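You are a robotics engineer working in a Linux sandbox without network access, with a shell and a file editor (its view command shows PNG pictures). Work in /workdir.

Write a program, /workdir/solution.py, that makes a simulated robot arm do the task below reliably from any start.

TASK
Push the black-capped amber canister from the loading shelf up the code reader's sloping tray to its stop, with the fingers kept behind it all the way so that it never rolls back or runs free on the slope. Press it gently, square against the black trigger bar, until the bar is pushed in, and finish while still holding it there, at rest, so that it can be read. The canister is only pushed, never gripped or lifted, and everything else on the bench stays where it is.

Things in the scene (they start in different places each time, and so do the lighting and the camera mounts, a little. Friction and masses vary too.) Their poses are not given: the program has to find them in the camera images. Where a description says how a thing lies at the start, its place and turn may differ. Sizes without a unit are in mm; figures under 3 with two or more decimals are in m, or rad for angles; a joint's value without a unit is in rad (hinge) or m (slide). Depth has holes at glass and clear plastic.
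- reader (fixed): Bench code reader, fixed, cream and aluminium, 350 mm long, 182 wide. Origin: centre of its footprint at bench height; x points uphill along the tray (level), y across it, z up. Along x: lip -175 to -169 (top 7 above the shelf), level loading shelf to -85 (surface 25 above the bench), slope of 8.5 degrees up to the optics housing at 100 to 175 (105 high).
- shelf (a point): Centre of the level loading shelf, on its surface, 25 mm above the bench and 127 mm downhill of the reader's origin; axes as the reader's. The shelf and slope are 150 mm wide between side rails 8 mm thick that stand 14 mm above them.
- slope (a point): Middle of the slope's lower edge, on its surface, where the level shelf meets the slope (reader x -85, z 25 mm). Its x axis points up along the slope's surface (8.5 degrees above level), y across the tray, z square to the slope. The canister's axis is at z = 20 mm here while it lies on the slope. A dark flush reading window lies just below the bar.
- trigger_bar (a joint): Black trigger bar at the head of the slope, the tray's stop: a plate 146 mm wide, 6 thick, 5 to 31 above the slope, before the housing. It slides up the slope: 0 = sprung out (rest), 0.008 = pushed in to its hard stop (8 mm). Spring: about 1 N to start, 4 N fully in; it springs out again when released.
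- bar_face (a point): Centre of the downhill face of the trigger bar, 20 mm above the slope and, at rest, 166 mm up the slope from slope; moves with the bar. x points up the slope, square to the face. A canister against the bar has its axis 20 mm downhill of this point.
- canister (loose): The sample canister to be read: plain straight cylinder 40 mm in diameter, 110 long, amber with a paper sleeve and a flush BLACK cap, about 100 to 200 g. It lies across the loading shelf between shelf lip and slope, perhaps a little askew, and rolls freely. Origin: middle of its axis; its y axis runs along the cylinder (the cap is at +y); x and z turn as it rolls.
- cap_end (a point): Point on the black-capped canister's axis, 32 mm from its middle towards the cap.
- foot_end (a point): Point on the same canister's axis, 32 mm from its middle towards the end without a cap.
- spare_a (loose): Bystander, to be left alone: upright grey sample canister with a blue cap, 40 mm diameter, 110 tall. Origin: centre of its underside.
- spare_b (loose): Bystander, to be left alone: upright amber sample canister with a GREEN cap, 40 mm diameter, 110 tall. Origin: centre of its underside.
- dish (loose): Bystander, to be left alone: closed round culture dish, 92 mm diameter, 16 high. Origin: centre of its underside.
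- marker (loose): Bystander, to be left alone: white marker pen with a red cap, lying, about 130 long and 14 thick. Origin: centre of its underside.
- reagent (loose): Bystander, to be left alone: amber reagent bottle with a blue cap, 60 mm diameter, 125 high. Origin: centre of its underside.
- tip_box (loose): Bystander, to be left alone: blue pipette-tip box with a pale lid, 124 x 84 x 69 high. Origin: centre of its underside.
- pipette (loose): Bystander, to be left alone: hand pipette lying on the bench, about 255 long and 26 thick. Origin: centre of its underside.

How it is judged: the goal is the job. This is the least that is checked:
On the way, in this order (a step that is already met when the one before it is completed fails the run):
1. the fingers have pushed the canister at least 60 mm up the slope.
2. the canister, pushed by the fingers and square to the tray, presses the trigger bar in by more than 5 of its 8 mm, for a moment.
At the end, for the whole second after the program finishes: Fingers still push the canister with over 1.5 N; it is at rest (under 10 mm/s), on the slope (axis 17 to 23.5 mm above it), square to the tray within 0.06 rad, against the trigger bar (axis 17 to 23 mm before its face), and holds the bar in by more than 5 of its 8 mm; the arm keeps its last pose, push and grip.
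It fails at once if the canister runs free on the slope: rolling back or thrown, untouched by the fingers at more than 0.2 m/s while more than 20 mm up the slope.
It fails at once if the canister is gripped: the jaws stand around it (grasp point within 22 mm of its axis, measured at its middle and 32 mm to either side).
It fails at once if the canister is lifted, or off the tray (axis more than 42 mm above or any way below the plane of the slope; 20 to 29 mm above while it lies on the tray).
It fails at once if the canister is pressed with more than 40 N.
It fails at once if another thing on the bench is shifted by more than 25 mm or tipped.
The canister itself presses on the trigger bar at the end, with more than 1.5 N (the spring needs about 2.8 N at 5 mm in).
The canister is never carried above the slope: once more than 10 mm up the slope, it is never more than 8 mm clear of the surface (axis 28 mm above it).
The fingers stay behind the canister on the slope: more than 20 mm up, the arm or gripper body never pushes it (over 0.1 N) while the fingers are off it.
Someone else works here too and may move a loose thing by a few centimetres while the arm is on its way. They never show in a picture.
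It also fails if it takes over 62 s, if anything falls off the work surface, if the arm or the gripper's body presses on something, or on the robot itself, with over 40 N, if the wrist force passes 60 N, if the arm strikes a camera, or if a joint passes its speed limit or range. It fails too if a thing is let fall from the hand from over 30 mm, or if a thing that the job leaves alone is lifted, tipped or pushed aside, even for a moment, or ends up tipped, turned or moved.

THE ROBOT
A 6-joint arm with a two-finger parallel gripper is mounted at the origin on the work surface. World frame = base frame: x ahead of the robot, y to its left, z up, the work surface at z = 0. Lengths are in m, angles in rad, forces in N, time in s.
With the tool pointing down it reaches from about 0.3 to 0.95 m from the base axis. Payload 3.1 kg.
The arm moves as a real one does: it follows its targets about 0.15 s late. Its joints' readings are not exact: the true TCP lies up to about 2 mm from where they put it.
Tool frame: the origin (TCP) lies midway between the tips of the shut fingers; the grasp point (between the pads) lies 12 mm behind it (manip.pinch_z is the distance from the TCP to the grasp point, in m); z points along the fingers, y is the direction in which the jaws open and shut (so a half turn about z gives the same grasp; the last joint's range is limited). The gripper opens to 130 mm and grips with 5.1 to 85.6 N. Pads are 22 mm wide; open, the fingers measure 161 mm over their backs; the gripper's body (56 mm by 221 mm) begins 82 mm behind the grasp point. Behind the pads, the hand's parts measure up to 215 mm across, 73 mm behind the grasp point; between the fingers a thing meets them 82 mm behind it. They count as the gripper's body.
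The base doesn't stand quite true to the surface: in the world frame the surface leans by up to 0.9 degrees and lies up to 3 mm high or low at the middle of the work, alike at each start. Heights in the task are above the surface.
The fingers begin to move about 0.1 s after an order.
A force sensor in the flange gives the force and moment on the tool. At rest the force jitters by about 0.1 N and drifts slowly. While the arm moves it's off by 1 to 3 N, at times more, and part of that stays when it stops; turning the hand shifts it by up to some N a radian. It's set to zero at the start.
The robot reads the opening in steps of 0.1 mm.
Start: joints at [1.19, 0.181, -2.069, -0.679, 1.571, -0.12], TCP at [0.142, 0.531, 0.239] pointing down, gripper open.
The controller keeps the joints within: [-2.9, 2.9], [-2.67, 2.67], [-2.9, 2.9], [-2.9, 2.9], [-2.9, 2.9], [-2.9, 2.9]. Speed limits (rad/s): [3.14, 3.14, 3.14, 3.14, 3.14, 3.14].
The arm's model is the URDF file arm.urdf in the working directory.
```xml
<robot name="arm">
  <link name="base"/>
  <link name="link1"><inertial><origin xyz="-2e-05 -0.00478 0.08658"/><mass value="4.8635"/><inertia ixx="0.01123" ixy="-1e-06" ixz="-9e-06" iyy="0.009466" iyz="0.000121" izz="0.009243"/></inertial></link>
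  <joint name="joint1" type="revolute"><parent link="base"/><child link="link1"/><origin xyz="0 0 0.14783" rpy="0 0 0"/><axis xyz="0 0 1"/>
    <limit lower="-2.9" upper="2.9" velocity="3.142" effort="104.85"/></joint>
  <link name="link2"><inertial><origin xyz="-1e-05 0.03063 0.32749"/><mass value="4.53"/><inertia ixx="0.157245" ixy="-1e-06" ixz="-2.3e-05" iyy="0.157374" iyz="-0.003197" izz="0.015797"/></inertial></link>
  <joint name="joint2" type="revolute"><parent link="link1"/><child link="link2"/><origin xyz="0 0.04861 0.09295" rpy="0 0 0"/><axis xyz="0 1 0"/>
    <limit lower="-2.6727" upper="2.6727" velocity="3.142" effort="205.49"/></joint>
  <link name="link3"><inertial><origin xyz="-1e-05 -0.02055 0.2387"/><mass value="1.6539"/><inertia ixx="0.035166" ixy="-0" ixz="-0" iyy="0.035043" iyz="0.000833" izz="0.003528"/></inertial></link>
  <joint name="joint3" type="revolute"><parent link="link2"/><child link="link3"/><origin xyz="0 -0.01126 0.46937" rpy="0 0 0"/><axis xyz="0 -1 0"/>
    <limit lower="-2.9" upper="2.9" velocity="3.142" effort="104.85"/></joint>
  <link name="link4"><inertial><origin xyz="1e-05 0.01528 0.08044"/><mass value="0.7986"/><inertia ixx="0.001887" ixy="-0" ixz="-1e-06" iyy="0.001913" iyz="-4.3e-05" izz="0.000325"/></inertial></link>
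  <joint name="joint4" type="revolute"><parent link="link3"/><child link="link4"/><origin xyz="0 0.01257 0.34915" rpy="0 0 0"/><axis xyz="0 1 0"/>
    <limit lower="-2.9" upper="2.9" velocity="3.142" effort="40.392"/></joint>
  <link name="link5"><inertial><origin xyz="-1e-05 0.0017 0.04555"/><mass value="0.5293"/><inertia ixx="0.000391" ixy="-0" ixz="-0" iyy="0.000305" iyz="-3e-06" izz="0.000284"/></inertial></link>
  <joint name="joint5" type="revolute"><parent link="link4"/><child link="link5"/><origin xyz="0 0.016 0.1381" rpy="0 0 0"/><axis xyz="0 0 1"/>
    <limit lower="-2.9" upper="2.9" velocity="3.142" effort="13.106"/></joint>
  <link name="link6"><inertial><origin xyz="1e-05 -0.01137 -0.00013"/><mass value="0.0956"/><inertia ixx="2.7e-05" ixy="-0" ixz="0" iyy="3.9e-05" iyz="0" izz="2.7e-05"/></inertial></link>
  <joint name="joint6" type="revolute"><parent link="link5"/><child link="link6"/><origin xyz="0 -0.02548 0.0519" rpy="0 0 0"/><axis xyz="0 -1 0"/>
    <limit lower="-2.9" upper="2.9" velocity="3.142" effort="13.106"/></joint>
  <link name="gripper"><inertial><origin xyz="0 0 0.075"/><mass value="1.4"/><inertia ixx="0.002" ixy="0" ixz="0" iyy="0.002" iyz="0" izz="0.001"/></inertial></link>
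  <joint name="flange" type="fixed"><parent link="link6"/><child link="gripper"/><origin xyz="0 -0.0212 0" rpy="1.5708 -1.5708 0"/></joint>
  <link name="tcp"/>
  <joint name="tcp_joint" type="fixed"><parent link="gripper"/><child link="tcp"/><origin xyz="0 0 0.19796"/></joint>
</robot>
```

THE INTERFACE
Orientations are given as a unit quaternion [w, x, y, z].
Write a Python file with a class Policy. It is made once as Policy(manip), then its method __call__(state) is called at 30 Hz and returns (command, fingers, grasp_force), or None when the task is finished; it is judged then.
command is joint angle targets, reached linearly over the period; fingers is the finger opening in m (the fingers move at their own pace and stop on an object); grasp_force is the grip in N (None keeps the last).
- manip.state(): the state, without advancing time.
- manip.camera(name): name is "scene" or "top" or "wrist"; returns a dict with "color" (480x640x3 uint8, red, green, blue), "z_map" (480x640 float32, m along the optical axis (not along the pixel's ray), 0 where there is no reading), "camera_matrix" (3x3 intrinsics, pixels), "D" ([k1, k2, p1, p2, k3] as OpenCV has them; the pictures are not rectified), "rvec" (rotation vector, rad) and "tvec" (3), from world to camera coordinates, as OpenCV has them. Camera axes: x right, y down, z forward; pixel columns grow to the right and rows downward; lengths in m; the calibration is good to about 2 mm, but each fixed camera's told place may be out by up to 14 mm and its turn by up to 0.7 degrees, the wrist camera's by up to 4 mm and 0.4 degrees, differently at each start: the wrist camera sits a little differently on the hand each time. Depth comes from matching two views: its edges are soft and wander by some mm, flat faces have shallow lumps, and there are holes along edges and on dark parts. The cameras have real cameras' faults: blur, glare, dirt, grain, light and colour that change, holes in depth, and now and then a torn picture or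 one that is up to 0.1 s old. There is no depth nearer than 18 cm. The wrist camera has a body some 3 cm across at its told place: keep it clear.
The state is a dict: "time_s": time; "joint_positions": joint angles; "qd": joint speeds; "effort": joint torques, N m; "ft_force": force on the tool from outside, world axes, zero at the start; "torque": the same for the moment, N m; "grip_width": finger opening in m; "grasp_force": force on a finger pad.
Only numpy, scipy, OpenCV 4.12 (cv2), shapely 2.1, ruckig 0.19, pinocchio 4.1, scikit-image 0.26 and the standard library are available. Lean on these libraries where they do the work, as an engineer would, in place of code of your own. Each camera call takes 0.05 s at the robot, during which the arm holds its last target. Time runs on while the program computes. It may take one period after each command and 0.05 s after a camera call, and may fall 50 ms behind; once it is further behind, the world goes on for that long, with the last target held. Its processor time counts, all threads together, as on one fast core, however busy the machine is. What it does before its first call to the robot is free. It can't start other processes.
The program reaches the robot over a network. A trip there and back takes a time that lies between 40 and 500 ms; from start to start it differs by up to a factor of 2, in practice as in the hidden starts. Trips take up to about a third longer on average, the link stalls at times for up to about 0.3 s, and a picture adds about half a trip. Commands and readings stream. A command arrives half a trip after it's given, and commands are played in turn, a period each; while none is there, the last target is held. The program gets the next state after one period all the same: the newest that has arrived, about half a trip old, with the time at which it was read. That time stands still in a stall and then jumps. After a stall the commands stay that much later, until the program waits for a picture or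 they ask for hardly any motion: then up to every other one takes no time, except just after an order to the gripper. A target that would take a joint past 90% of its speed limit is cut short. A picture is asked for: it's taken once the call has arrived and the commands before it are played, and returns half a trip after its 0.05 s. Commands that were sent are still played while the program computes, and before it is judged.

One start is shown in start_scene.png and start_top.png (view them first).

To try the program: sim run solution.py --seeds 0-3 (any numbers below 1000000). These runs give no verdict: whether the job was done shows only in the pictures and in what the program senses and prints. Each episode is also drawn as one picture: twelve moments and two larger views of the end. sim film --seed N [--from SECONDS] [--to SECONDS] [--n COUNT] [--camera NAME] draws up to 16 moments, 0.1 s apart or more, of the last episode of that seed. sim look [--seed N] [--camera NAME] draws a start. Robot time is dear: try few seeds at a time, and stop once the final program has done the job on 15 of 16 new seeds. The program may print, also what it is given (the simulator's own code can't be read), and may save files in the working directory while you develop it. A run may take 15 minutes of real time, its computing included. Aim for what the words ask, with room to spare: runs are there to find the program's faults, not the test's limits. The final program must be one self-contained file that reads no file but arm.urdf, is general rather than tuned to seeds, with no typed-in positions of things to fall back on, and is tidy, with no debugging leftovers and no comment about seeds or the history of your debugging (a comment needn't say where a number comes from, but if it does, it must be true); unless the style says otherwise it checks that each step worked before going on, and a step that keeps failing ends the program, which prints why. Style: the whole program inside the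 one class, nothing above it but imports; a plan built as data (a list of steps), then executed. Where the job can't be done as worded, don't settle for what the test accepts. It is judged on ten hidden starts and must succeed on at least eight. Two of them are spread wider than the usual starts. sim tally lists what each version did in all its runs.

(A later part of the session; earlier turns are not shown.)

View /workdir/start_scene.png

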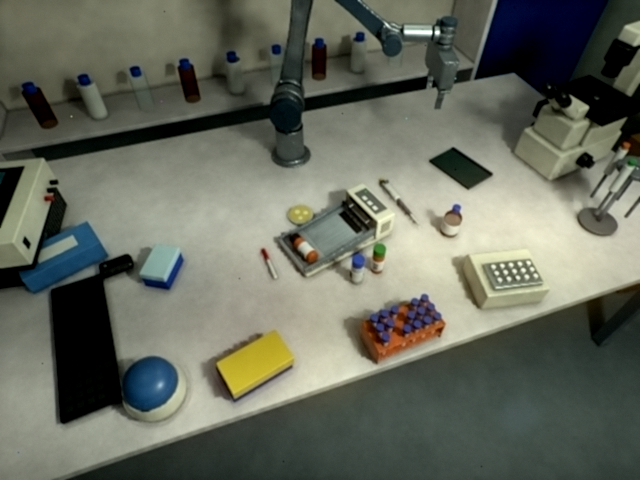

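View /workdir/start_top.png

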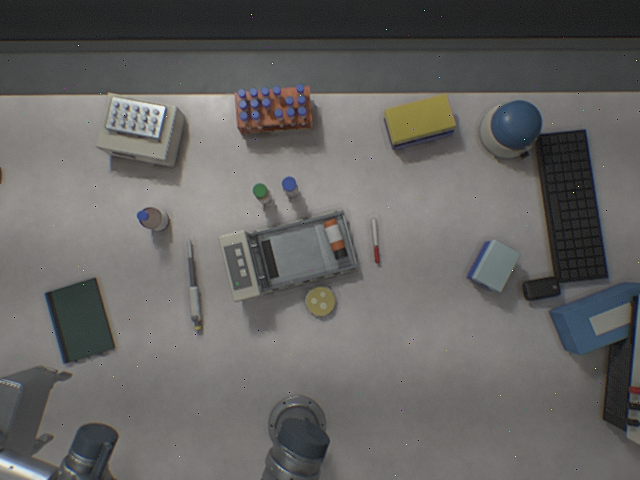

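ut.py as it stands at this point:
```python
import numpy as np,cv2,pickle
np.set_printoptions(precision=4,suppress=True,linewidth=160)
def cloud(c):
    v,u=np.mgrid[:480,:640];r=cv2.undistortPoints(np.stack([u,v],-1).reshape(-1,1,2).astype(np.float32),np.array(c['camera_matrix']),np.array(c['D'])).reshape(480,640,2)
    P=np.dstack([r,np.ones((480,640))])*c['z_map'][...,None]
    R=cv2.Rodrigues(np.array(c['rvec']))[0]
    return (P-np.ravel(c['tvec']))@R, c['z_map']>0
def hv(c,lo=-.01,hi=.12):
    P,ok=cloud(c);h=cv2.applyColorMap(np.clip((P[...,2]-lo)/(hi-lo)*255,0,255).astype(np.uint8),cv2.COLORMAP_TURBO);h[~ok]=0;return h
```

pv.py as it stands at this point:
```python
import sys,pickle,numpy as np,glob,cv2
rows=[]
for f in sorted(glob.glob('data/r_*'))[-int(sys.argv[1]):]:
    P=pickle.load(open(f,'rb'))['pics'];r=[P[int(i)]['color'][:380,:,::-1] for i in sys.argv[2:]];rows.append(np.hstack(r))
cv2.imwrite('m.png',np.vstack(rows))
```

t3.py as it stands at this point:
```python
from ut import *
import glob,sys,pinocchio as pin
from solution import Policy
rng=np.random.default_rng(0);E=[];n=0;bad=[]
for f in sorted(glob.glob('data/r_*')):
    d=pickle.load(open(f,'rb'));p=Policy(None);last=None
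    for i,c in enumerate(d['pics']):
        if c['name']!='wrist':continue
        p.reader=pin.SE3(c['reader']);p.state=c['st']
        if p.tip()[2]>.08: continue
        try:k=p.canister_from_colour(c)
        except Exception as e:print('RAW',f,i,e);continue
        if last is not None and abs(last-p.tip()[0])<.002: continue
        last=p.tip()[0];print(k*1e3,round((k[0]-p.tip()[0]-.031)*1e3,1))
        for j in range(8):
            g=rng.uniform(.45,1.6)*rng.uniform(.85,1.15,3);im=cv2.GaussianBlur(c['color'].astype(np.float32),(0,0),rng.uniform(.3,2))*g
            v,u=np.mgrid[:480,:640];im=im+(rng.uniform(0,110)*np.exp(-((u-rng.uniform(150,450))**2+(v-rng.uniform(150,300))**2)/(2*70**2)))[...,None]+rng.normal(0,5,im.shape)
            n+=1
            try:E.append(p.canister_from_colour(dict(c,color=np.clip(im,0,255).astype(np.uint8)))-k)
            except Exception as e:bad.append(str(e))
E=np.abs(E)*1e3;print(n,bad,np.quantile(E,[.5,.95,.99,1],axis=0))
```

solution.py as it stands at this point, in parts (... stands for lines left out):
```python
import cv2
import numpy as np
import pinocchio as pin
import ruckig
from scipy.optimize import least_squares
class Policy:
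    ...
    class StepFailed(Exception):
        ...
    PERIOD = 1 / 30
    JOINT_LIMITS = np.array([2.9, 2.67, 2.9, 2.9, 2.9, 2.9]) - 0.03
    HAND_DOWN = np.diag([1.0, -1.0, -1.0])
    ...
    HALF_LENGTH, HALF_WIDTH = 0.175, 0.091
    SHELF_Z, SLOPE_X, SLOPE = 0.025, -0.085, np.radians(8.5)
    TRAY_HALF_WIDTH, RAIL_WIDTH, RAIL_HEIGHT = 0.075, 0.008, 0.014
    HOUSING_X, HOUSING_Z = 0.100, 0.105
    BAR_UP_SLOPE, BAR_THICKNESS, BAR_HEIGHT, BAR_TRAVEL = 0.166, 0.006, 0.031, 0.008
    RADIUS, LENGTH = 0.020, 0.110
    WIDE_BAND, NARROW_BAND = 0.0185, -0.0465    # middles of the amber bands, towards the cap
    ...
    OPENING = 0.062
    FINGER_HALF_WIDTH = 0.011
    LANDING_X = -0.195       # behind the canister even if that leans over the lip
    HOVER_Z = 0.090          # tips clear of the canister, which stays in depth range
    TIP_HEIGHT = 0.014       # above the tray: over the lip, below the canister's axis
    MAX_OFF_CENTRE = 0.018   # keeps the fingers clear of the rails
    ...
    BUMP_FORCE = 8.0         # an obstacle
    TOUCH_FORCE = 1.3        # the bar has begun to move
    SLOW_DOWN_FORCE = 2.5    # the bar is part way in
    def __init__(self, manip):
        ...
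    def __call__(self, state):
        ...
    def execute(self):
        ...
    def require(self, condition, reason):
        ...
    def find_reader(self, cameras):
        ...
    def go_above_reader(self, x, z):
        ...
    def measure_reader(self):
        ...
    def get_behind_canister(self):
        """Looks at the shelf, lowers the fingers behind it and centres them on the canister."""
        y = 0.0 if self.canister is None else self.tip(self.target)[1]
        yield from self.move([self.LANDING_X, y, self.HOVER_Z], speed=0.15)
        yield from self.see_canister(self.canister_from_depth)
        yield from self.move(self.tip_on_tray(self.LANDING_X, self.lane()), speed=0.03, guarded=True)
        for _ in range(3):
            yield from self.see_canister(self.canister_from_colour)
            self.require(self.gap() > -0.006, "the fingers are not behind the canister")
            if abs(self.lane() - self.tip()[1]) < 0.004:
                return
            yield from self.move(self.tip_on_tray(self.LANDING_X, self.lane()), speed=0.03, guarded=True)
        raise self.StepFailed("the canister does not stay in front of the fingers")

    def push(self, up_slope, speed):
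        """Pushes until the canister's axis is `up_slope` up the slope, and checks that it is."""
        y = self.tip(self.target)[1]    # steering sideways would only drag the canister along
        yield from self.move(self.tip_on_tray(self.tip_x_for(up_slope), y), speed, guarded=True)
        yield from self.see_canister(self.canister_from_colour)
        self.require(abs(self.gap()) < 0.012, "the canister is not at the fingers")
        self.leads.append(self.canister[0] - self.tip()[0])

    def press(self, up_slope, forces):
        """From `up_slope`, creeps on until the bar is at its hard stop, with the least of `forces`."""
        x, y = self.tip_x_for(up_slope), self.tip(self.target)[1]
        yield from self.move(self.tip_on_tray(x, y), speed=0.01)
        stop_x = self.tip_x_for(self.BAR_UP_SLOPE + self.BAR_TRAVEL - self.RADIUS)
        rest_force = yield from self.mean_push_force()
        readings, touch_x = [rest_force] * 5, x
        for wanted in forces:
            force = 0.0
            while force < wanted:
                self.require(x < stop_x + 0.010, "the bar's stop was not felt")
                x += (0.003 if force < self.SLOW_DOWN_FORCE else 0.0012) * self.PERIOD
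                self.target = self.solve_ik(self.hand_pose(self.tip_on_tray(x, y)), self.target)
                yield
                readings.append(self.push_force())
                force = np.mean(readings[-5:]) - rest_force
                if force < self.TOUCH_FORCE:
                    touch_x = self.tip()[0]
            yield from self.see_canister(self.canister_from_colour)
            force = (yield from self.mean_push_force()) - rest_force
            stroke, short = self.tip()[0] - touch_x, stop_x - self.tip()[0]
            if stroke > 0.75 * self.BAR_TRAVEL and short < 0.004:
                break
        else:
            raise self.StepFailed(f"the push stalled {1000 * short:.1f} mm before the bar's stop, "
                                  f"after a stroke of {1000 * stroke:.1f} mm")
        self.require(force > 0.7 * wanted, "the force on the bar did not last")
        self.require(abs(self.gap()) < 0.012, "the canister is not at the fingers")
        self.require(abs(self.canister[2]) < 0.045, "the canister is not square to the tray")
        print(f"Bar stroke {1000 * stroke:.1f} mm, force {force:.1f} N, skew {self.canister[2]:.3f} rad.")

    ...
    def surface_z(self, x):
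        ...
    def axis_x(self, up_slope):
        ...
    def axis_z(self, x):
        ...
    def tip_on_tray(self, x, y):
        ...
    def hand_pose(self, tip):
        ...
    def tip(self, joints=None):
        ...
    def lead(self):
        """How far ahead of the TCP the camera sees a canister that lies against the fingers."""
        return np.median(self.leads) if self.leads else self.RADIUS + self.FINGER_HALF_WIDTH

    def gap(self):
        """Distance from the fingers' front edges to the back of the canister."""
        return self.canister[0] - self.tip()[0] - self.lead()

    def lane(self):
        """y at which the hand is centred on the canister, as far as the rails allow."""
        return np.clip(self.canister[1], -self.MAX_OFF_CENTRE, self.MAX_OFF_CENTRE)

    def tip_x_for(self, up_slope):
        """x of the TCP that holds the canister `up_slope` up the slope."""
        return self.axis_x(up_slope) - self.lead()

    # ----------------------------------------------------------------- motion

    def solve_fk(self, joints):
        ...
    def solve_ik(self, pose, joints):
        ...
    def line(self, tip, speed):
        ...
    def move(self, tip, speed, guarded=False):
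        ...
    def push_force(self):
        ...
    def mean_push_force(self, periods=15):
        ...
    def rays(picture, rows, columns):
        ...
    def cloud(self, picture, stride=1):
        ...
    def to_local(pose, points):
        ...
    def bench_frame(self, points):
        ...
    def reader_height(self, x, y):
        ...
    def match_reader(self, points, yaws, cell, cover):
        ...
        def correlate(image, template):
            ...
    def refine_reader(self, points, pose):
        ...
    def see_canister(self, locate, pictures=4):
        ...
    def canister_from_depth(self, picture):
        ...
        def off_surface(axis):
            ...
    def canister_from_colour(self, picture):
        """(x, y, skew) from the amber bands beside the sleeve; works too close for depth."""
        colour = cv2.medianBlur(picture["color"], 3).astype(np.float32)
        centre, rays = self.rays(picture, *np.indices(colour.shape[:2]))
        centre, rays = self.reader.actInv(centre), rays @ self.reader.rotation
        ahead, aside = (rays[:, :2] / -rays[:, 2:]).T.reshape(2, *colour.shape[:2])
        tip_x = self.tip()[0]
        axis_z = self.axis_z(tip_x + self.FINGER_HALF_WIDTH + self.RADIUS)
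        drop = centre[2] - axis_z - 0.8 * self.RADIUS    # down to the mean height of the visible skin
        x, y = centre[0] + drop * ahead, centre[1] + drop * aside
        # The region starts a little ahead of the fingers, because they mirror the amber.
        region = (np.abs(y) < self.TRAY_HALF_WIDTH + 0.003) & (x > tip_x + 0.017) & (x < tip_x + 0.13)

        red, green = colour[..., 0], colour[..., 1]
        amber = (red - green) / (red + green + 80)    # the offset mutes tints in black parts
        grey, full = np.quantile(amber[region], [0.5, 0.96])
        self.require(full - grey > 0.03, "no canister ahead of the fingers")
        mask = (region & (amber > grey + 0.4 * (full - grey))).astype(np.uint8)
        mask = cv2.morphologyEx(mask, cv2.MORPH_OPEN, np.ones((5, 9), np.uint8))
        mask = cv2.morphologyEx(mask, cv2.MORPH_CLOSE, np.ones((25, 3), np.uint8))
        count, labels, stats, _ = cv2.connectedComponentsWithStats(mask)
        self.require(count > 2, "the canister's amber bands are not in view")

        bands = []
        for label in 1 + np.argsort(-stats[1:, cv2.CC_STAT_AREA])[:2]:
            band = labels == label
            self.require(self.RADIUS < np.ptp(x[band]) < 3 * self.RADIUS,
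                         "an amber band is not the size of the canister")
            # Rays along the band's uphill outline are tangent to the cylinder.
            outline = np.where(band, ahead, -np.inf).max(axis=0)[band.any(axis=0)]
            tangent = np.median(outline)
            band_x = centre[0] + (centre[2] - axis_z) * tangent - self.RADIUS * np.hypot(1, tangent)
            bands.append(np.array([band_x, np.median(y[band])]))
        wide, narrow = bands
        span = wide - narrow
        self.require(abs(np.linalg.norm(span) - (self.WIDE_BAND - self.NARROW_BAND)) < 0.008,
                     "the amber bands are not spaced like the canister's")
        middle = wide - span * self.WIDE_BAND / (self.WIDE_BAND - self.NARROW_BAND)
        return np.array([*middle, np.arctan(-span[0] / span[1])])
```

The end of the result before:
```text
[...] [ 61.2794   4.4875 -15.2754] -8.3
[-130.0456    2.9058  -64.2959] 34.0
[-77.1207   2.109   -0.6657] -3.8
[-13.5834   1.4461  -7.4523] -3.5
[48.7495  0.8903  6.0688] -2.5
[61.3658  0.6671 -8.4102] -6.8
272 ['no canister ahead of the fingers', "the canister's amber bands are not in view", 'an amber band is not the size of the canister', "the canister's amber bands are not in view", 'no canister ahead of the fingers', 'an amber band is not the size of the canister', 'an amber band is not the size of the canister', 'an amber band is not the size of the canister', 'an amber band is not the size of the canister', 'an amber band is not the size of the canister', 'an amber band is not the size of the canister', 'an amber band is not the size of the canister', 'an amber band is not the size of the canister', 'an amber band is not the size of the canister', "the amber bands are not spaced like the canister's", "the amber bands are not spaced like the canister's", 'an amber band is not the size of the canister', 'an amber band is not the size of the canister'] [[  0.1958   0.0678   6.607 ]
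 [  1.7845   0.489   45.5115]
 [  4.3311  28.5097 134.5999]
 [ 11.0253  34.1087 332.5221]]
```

```bash
cd /workdir; python - <<'E'
s=open('solution.py').read()
a=s.index("        red, green = colour[..., 0]");b=s.index("        mask = cv2.morphologyEx(mask, cv2.MORPH_OPEN")
s=s[:a]+'''        # Red in excess of what the light's own colour gives, as seen on the grey tray.
        red, green = colour[..., 0], colour[..., 1]
        amber = red - green * np.median((red[region] + 1) / (green[region] + 1))
        full = np.quantile(amber[region], 0.96)
        self.require(full > 12, "no canister ahead of the fingers")
        lit = red > 0.5 * np.median(red[region & (amber >= full)])    # black parts can have a red fringe
        mask = (region & lit & (amber > 0.4 * full)).astype(np.uint8)
'''+s[b:]
open('solution.py','w').write(s)
s=open('t3.py').read()
s=s.replace("except Exception as e:bad.append(str(e))","except Exception as e:bad.append(str(e));I.append(np.clip(im,0,255).astype(np.uint8)[60:330,100:460,::-1])").replace("n=0;","n=0;I=[];")
s+="I=(I+[np.zeros((270,360,3),np.uint8)]*12)[:12];cv2.imwrite('m.png',np.vstack([np.hstack(I[i:i+4]) for i in(0,4,8)]))\n"
open('t3.py','w').write(s)
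E
python t3.py
```

```text
[-133.8841   -1.5933  -82.8196] 15.8
[-74.1694  -1.5578  -0.7637] -0.9
[-125.0411    5.7249 -109.9626] 17.5
[-76.933    5.9666  -0.6224] -3.5
[-17.6115   6.2035  -0.7421] -3.7
[-125.1312   -1.4035  -96.2076] 15.6
[-73.6753  -2.0766  -1.3296] -0.6
[-14.6713  -2.3795  -7.229 ] -0.8
[44.185  -2.4638 -7.4176] -0.9
[58.4403 -2.8468 -9.4792] -6.6
[-133.8841   -1.5933  -82.8196] 15.8
[-74.1638  -1.5685  -0.7854] -0.9
[-14.9815  -1.5901  -0.7204] -1.0
[44.8029 -1.5955 -0.7632] -0.6
[59.3137 -1.7676  3.4445] -6.3
[-134.1747   10.5883 -119.2894] 29.8
[-74.5538   6.0591  -0.3884] -1.1
[-13.9347   2.1129  -0.474 ] -1.4
[47.1395 -1.5588 -0.5226] -1.7
[-129.9288   -4.9514 -102.3347] 34.1
[-74.4123  -8.0531 -20.9747] -1.0
[-14.3819 -10.551  -14.1289] -1.5
[ 43.7757 -12.5787  -7.4589] -5.1
[ 57.0719 -12.857  -15.1526] -7.9
[-117.8227   11.4275   58.5711] 46.1
[-78.4981   8.8721  -1.002 ] -5.2
[-13.7395   6.6212  -7.8873] -5.4
[ 47.2703   4.6323 -21.263 ] -5.5
[59.0883  4.3117 12.7733] -10.5
[-129.9301    2.739   -58.6361] 34.1
[-77.1207   1.9033  -0.6706] -3.8
[-13.5834   1.2368  -7.496 ] -3.5
[47.7369  0.7565 -0.6809] -3.6
[60.1589  0.5086 -1.7112] -8.0
272 ['an amber band is not the size of the canister', 'an amber band is not the size of the canister', 'an amber band is not the size of the canister', "the canister's amber bands are not in view", "the amber bands are not spaced like the canister's", 'an amber band is not the size of the canister', 'an amber band is not the size of the canister', 'an amber band is not the size of the canister', 'an amber band is not the size of the canister', 'an amber band is not the size of the canister', 'an amber band is not the size of the canister', 'an amber band is not the size of the canister', 'an amber band is not the size of the canister', "the amber bands are not spaced like the canister's", 'an amber band is not the size of the canister', 'an amber band is not the size of the canister', 'an amber band is not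 the size of the canister', "the canister's amber bands are not in view", 'an amber band is not the size of the canister', 'an amber band is not the size of the canister', "the amber bands are not spaced like the canister's", "the amber bands are not spaced like the canister's", 'an amber band is not the size of the canister', 'an amber band is not the size of the canister', 'an amber band is not the size of the canister'] [[   0.2436    0.0594    6.5645]
 [   1.9708    0.9991   66.4805]
 [   9.0455   28.6126  347.6326]
 [  38.8943   34.2943 1118.3308]]
```

View /workdir/m.png

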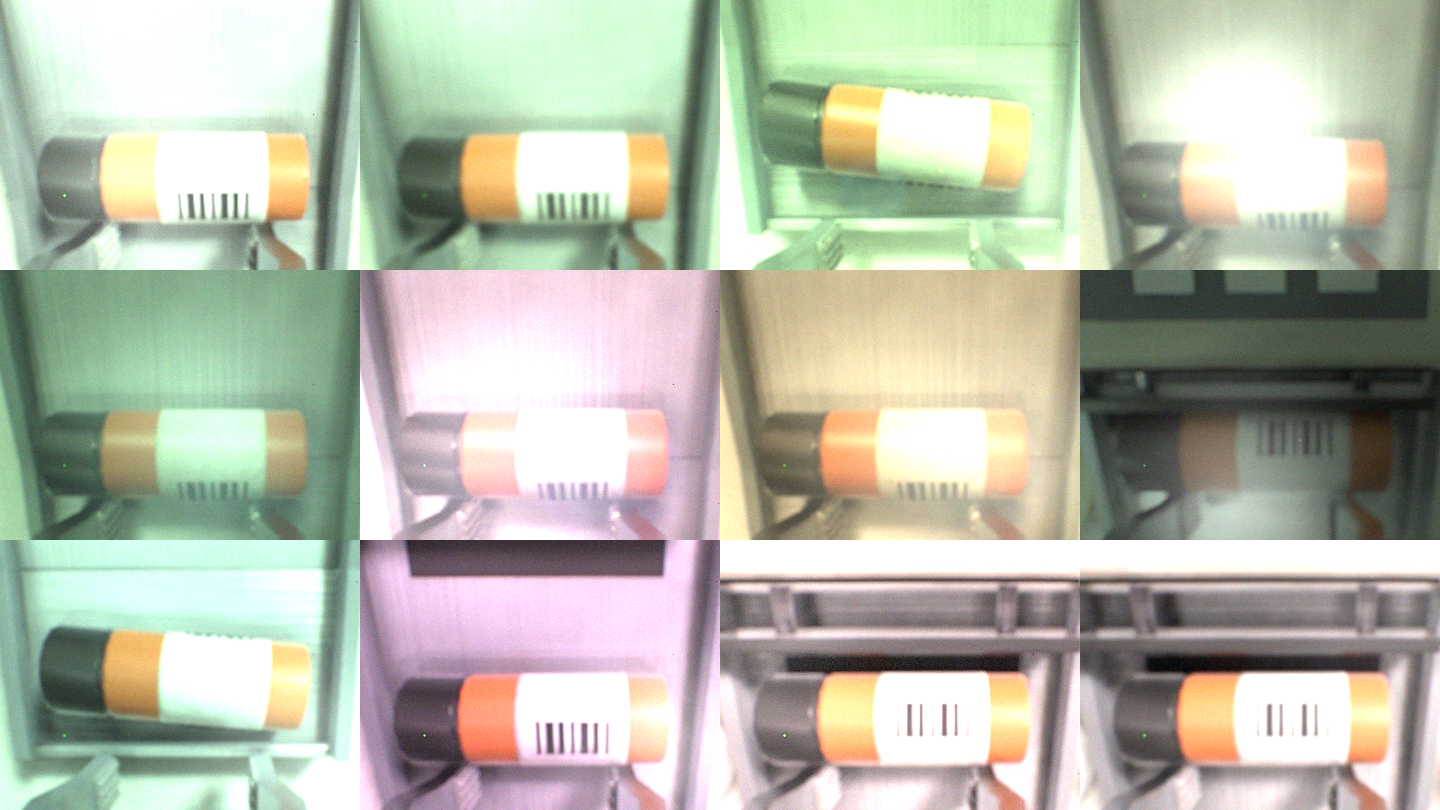

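```bash
cd /workdir; cat > t4.py <<'E'
from ut import *
import glob,sys,pinocchio as pin
from multiprocessing import Pool
s0=open('solution.py').read()
a=s0.index("        # Red in excess");b=s0.index("        mask = cv2.morphologyEx(mask, cv2.MORPH_OPEN")
def run(v):
    ch,off,lit,th=v
    s=s0[:a]+f'''        red, other = colour[..., 0], {ch}
        other = other * np.median((red[region] + 1) / (other[region] + 1))
        amber = (red - other) / (red + other + {off})
        full = np.quantile(amber[region], 0.96)
        lit = red > {lit} * np.median(red[region & (amber >= full)])
        mask = (region & lit & (amber > {th} * full)).astype(np.uint8)
'''+s0[b:]
    g={};exec(s,g);rng=np.random.default_rng(0);E=[];bad=0;G=[];S=[];raw=0
    for f in sorted(glob.glob('data/r_*')):
        d=pickle.load(open(f,'rb'));p=g['Policy'](None);last=None;gs=[]
        for i,c in enumerate(d['pics']):
            if c['name']!='wrist':continue
            p.reader=pin.SE3(c['reader']);p.state=c['st'];t=p.tip()
            if t[2]>.08 or (last is not None and abs(last-t[0])<.002): continue
            last=t[0]
            try:k=p.canister_from_colour(c)
            except Exception as e:raw+=1;continue
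            if t[0]>-.05:S.append(k[2])
            if -.12<t[0]<.03:gs.append(k[0]-t[0])
            for j in range(6):
                gn=rng.uniform(.55,1.35)*rng.uniform(.9,1.1,3);im=cv2.GaussianBlur(c['color'].astype(np.float32),(0,0),rng.uniform(.3,2))*gn
                v_,u=np.mgrid[:480,:640];im=im+(rng.uniform(0,100)*np.exp(-((u-rng.uniform(150,450))**2+(v_-rng.uniform(150,300))**2)/(2*70**2)))[...,None]+rng.normal(0,5,im.shape)
                try:E.append(p.canister_from_colour(dict(c,color=np.clip(im,0,255).astype(np.uint8)))-k)
                except Exception as e:bad+=1
        G.append(np.ptp(gs))
    E=np.abs(E)*1e3
    return v,raw,bad,len(E),round(max(G)*1e3,1),round(np.abs(S).max(),3),np.quantile(E,[.95,1],axis=0).round(1).tolist()
V=[(c,o,l,t) for c in('colour[...,1]','colour[...,2]','colour[...,1:].mean(-1)') for o,l in((40,.35),(120,.3)) for t in(.3,.4)]
for r in Pool(4).map(run,V):print(*r)
E
OMP_NUM_THREADS=1 python t4.py
```

```text
('colour[...,1]', 40, 0.35, 0.3) 0 3 201 1.1 0.028 [[0.7, 0.3, 20.1], [1.5, 32.9, 41.6]]
('colour[...,1]', 40, 0.35, 0.4) 0 1 203 1.2 0.028 [[0.7, 0.3, 20.6], [1.9, 32.8, 42.6]]
('colour[...,1]', 120, 0.3, 0.3) 0 3 201 1.0 0.022 [[0.7, 0.3, 14.1], [1.3, 32.9, 41.3]]
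('colour[...,1]', 120, 0.3, 0.4) 0 1 203 1.2 0.021 [[0.7, 0.3, 14.1], [1.6, 32.8, 42.4]]
('colour[...,2]', 40, 0.35, 0.3) 0 0 204 1.2 0.029 [[0.5, 0.2, 20.4], [1.1, 0.5, 55.7]]
('colour[...,2]', 40, 0.35, 0.4) 0 0 204 1.3 0.035 [[0.7, 0.2, 26.2], [1.1, 0.9, 49.5]]
('colour[...,2]', 120, 0.3, 0.3) 0 0 204 1.2 0.028 [[0.6, 0.2, 16.6], [1.1, 0.4, 42.5]]
('colour[...,2]', 120, 0.3, 0.4) 0 0 204 1.2 0.036 [[0.6, 0.2, 21.3], [1.0, 0.8, 42.0]]
('colour[...,1:].mean(-1)', 40, 0.35, 0.3) 0 0 204 0.9 0.035 [[0.6, 0.2, 19.9], [1.1, 0.8, 35.5]]
('colour[...,1:].mean(-1)', 40, 0.35, 0.4) 0 0 204 1.3 0.028 [[0.6, 0.2, 18.5], [0.8, 0.7, 41.7]]
('colour[...,1:].mean(-1)', 120, 0.3, 0.3) 0 0 204 1.0 0.029 [[0.5, 0.2, 13.7], [1.1, 0.8, 41.2]]
('colour[...,1:].mean(-1)', 120, 0.3, 0.4) 0 0 204 1.1 0.029 [[0.6, 0.2, 14.2], [1.3, 0.5, 42.2]]
```

```bash
cd /workdir; python - <<'E'
s=open('solution.py').read()
def between(a,b,new):
    global s
    i=s.index(a);j=s.index(b,i);s=s[:i]+new+s[j:]
def rep(a,b):
    global s
    assert a in s,a
    s=s.replace(a,b)
between("        # Red in excess","        mask = cv2.morphologyEx(mask, cv2.MORPH_OPEN",'''        # Redness, white-balanced on the grey tray; tints in black parts are left out.
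        red, other = colour[..., 0], colour[..., 1:].mean(axis=-1)
        other = other * np.median((red[region] + 1) / (other[region] + 1))
        amber = (red - other) / (red + other + 120)
        full = np.quantile(amber[region], 0.96)
        self.require(full > 0.04, "no canister ahead of the fingers")
        lit = red > 0.3 * np.median(red[region & (amber >= full)])
        mask = (region & lit & (amber > 0.3 * full)).astype(np.uint8)
''')
between('''        """Looks at the shelf''',"    def push(self",'''        """Looks at the shelf and lowers the fingers behind it, centred on the canister."""
        y = 0.0 if self.canister is None else self.tip(self.target)[1]
        yield from self.move([self.LANDING_X, y, self.HOVER_Z], speed=0.15)
        yield from self.see_canister(self.canister_from_depth)
        seen_y = self.canister[1]
        y = np.clip(seen_y, -self.MAX_OFF_CENTRE, self.MAX_OFF_CENTRE)
        yield from self.move(self.tip_on_tray(self.LANDING_X, y), speed=0.03, guarded=True)
        yield from self.see_canister(self.canister_from_colour)
        self.require(self.gap() > -0.006, "the fingers are not behind the canister")
        self.require(abs(self.canister[1] - seen_y) < 0.006, "the canister has moved aside")

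''')
between("    def lane(self)","    def tip_x_for","")
rep("< 0.045, \"the canister is not square","< 0.05, \"the canister is not square")
rep('''        yield from self.see_canister(self.canister_from_colour)
        self.require(abs(self.gap()) < 0.012, "the canister is not at the fingers")
        self.leads''','''        yield from self.see_canister(self.canister_from_colour)
        self.require(abs(self.gap()) < 0.012, "the canister is not at the fingers")
        self.leads''')
open('solution.py','w').write(s)
E
sh mkdev.sh; sim run dev.py --seeds 20-25; python pv.py 6 3 5 -1
```

View /workdir/m.png

```text
seed 20: ran (33.44 s, 0.62 s of it while the program computed)
  peaks (forces smoothed over 0.04 s; joint_speed as a share of its limit): {'wrist_N': 7.5, 'joint_speed': 0.32}
  printed:
    depth 7.4 [-126.4   -7.1  115.8]
    colour 10.1 [-127.8   -8.   123.2] tip [-195.    -7.1   39. ] gap 36.2
    colour 15.6 [-74.8 -10.2   3. ] tip [-104.1   -7.1   39. ] gap -1.7
    colour 18.7 [-13.9 -10.2   6.3] tip [-43.1  -7.1  45.2] gap -1.8
    colour 21.8 [ 47.5 -10.2 -14.1] tip [18.2 -7.1 54.4] gap -1.8
    colour 31.5 [ 62.3 -10.3   5.3] tip [36.2 -7.1 57.2] gap -4.9
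    Bar stroke 8.6 mm, force 6.9 N, skew 0.005 rad.
    Done: the canister is held against the bar.
    data/r_1799222305_5345_0693.pkl yaw [-6.0e-03  1.0e-03  1.6e+00]
seed 21: ran (34.04 s, 0.68 s of it while the program computed)
  peaks (forces smoothed over 0.04 s; joint_speed as a share of its limit): {'wrist_N': 8.03, 'joint_speed': 0.24}
  printed:
    depth 7.1 [-98.1   6.5  72.7]
    colour 10.0 [-99.1   7.4  75.3] tip [-195.     6.5   39. ] gap 64.9
    colour 15.7 [-73.2   6.   -4.5] tip [-104.1    6.5   39. ] gap -0.0
    colour 18.9 [-14.    6.   -2.5] tip [-44.8   6.5  45. ] gap -0.2
    colour 22.1 [48.2  5.8  4.1] tip [16.6  6.5 54.1] gap 0.6
    colour 32.0 [62.3  5.6  2.9] tip [34.2  6.5 56.8] gap -2.9
    Bar stroke 8.6 mm, force 7.5 N, skew 0.003 rad.
    Done: the canister is held against the bar.
    data/r_1799222306_5346_1161.pkl yaw [-0.011 -0.006  1.298]
seed 22: ran (33.85 s, 0.68 s of it while the program computed)
  peaks (forces smoothed over 0.04 s; joint_speed as a share of its limit): {'wrist_N': 7.21, 'joint_speed': 0.3}
  printed:
    depth 7.1 [-126.8   11.9   82.7]
    colour 10.1 [-127.8   11.6   79. ] tip [-195.    11.9   39. ] gap 36.2
    colour 15.7 [-75.6  12.1   5.5] tip [-104.    11.9   39. ] gap -2.6
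    colour 18.9 [-14.   11.7  -0.5] tip [-42.3  12.   45.4] gap -2.8
    colour 22.2 [48.1 11.2 -7.5] tip [19.2 12.  54.5] gap -2.0
    colour 31.9 [61.3 10.9 -1.9] tip [36.2 11.9 57.2] gap -5.9
    Bar stroke 8.3 mm, force 6.8 N, skew -0.002 rad.
    Done: the canister is held against the bar.
    data/r_1799222305_5897_0863.pkl yaw [-0.01  -0.005  1.692]
seed 23: ran (34.68 s, 0.62 s of it while the program computed)
  peaks (forces smoothed over 0.04 s; joint_speed as a share of its limit): {'wrist_N': 8.02, 'joint_speed': 0.26}
  printed:
    depth 7.7 [-104.6   -2.9  168.1]
    colour 10.5 [-107.1   -2.2  177.6] tip [-195.    -2.9   39.1] gap 56.9
    colour 16.3 [-75.9  -4.5  -3.3] tip [-104.2   -2.9   39. ] gap -2.7
    colour 19.5 [-14.6  -4.4  -9.1] tip [-42.1  -2.9  45.4] gap -3.6
    colour 22.7 [ 46.9  -4.4 -23.3] tip [19.7 -2.8 54.6] gap -3.7
    colour 32.7 [62.5 -4.7 -9.6] tip [37.2 -2.9 57.3] gap -5.7
    Bar stroke 8.0 mm, force 7.0 N, skew -0.010 rad.
    Done: the canister is held against the bar.
    data/r_1799222308_6118_0736.pkl yaw [-0.009 -0.002  1.31 ]
seed 24: ran (47.81 s, 0.97 s of it while the program computed)
  peaks (forces smoothed over 0.04 s; joint_speed as a share of its limit): {'wrist_N': 8.17, 'joint_speed': 0.35}
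  printed:
    depth 6.9 [-125.1    2.7 -101.2]
    colour 9.7 [-126.6    2.6 -114.2] tip [-195.     2.7   39. ] gap 37.5
    colour 15.3 [-70.4  -0.9   2.5] tip [-104.1    2.7   39. ] gap 2.7
    colour 18.2 [-14.4  -0.9 -13.6] tip [-47.5   2.7  44.6] gap 2.2
    colour 21.9 [48.6 -0.8 13.1] tip [14.1  2.7 53.8] gap 3.6
    press the bar in: try 1 of 2 failed: an amber band is not the size of the canister
    press the bar in: try 2 of 2 failed: an amber band is not the size of the canister
    Stopped, holding the pose: could not press the bar in.
    data/r_1799222350_4537_0597.pkl yaw [-0.005 -0.005  1.59 ]
seed 25: ran (34.03 s, 0.65 s of it while the program computed)
  peaks (forces smoothed over 0.04 s; joint_speed as a share of its limit): {'wrist_N': 7.92, 'joint_speed': 0.31}
  printed:
    depth 7.4 [-134.8   -4.8   71.1]
    colour 10.3 [-136.3   -5.7   61.9] tip [-195.1   -4.8   39. ] gap 27.8
    colour 16.1 [-76.   -5.  -17.6] tip [-104.1   -4.8   39. ] gap -2.9
    colour 19.5 [-14.2  -4.9  -8.1] tip [-41.9  -4.8  45.4] gap -3.3
    colour 22.7 [ 47.9  -4.9 -21.8] tip [19.6 -4.8 54.6] gap -2.7
    colour 32.0 [60.9 -5.  -2. ] tip [36.2 -4.7 57.1] gap -6.3
    Bar stroke 7.4 mm, force 7.0 N, skew -0.002 rad.
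    Done: the canister is held against the bar.
    data/r_1799222336_5309_0796.pkl yaw [-0.004 -0.007  1.492]
seed 20 drawn, picture: /workdir/pics/film_18_20.png
seed 21 drawn, picture: /workdir/pics/film_18_21.png
seed 22 drawn, picture: /workdir/pics/film_18_22.png
seed 23 drawn, picture: /workdir/pics/film_18_23.png
seed 24 drawn, picture: /workdir/pics/film_18_24.png
seed 25 drawn, picture: /workdir/pics/film_18_25.png
6 run
```

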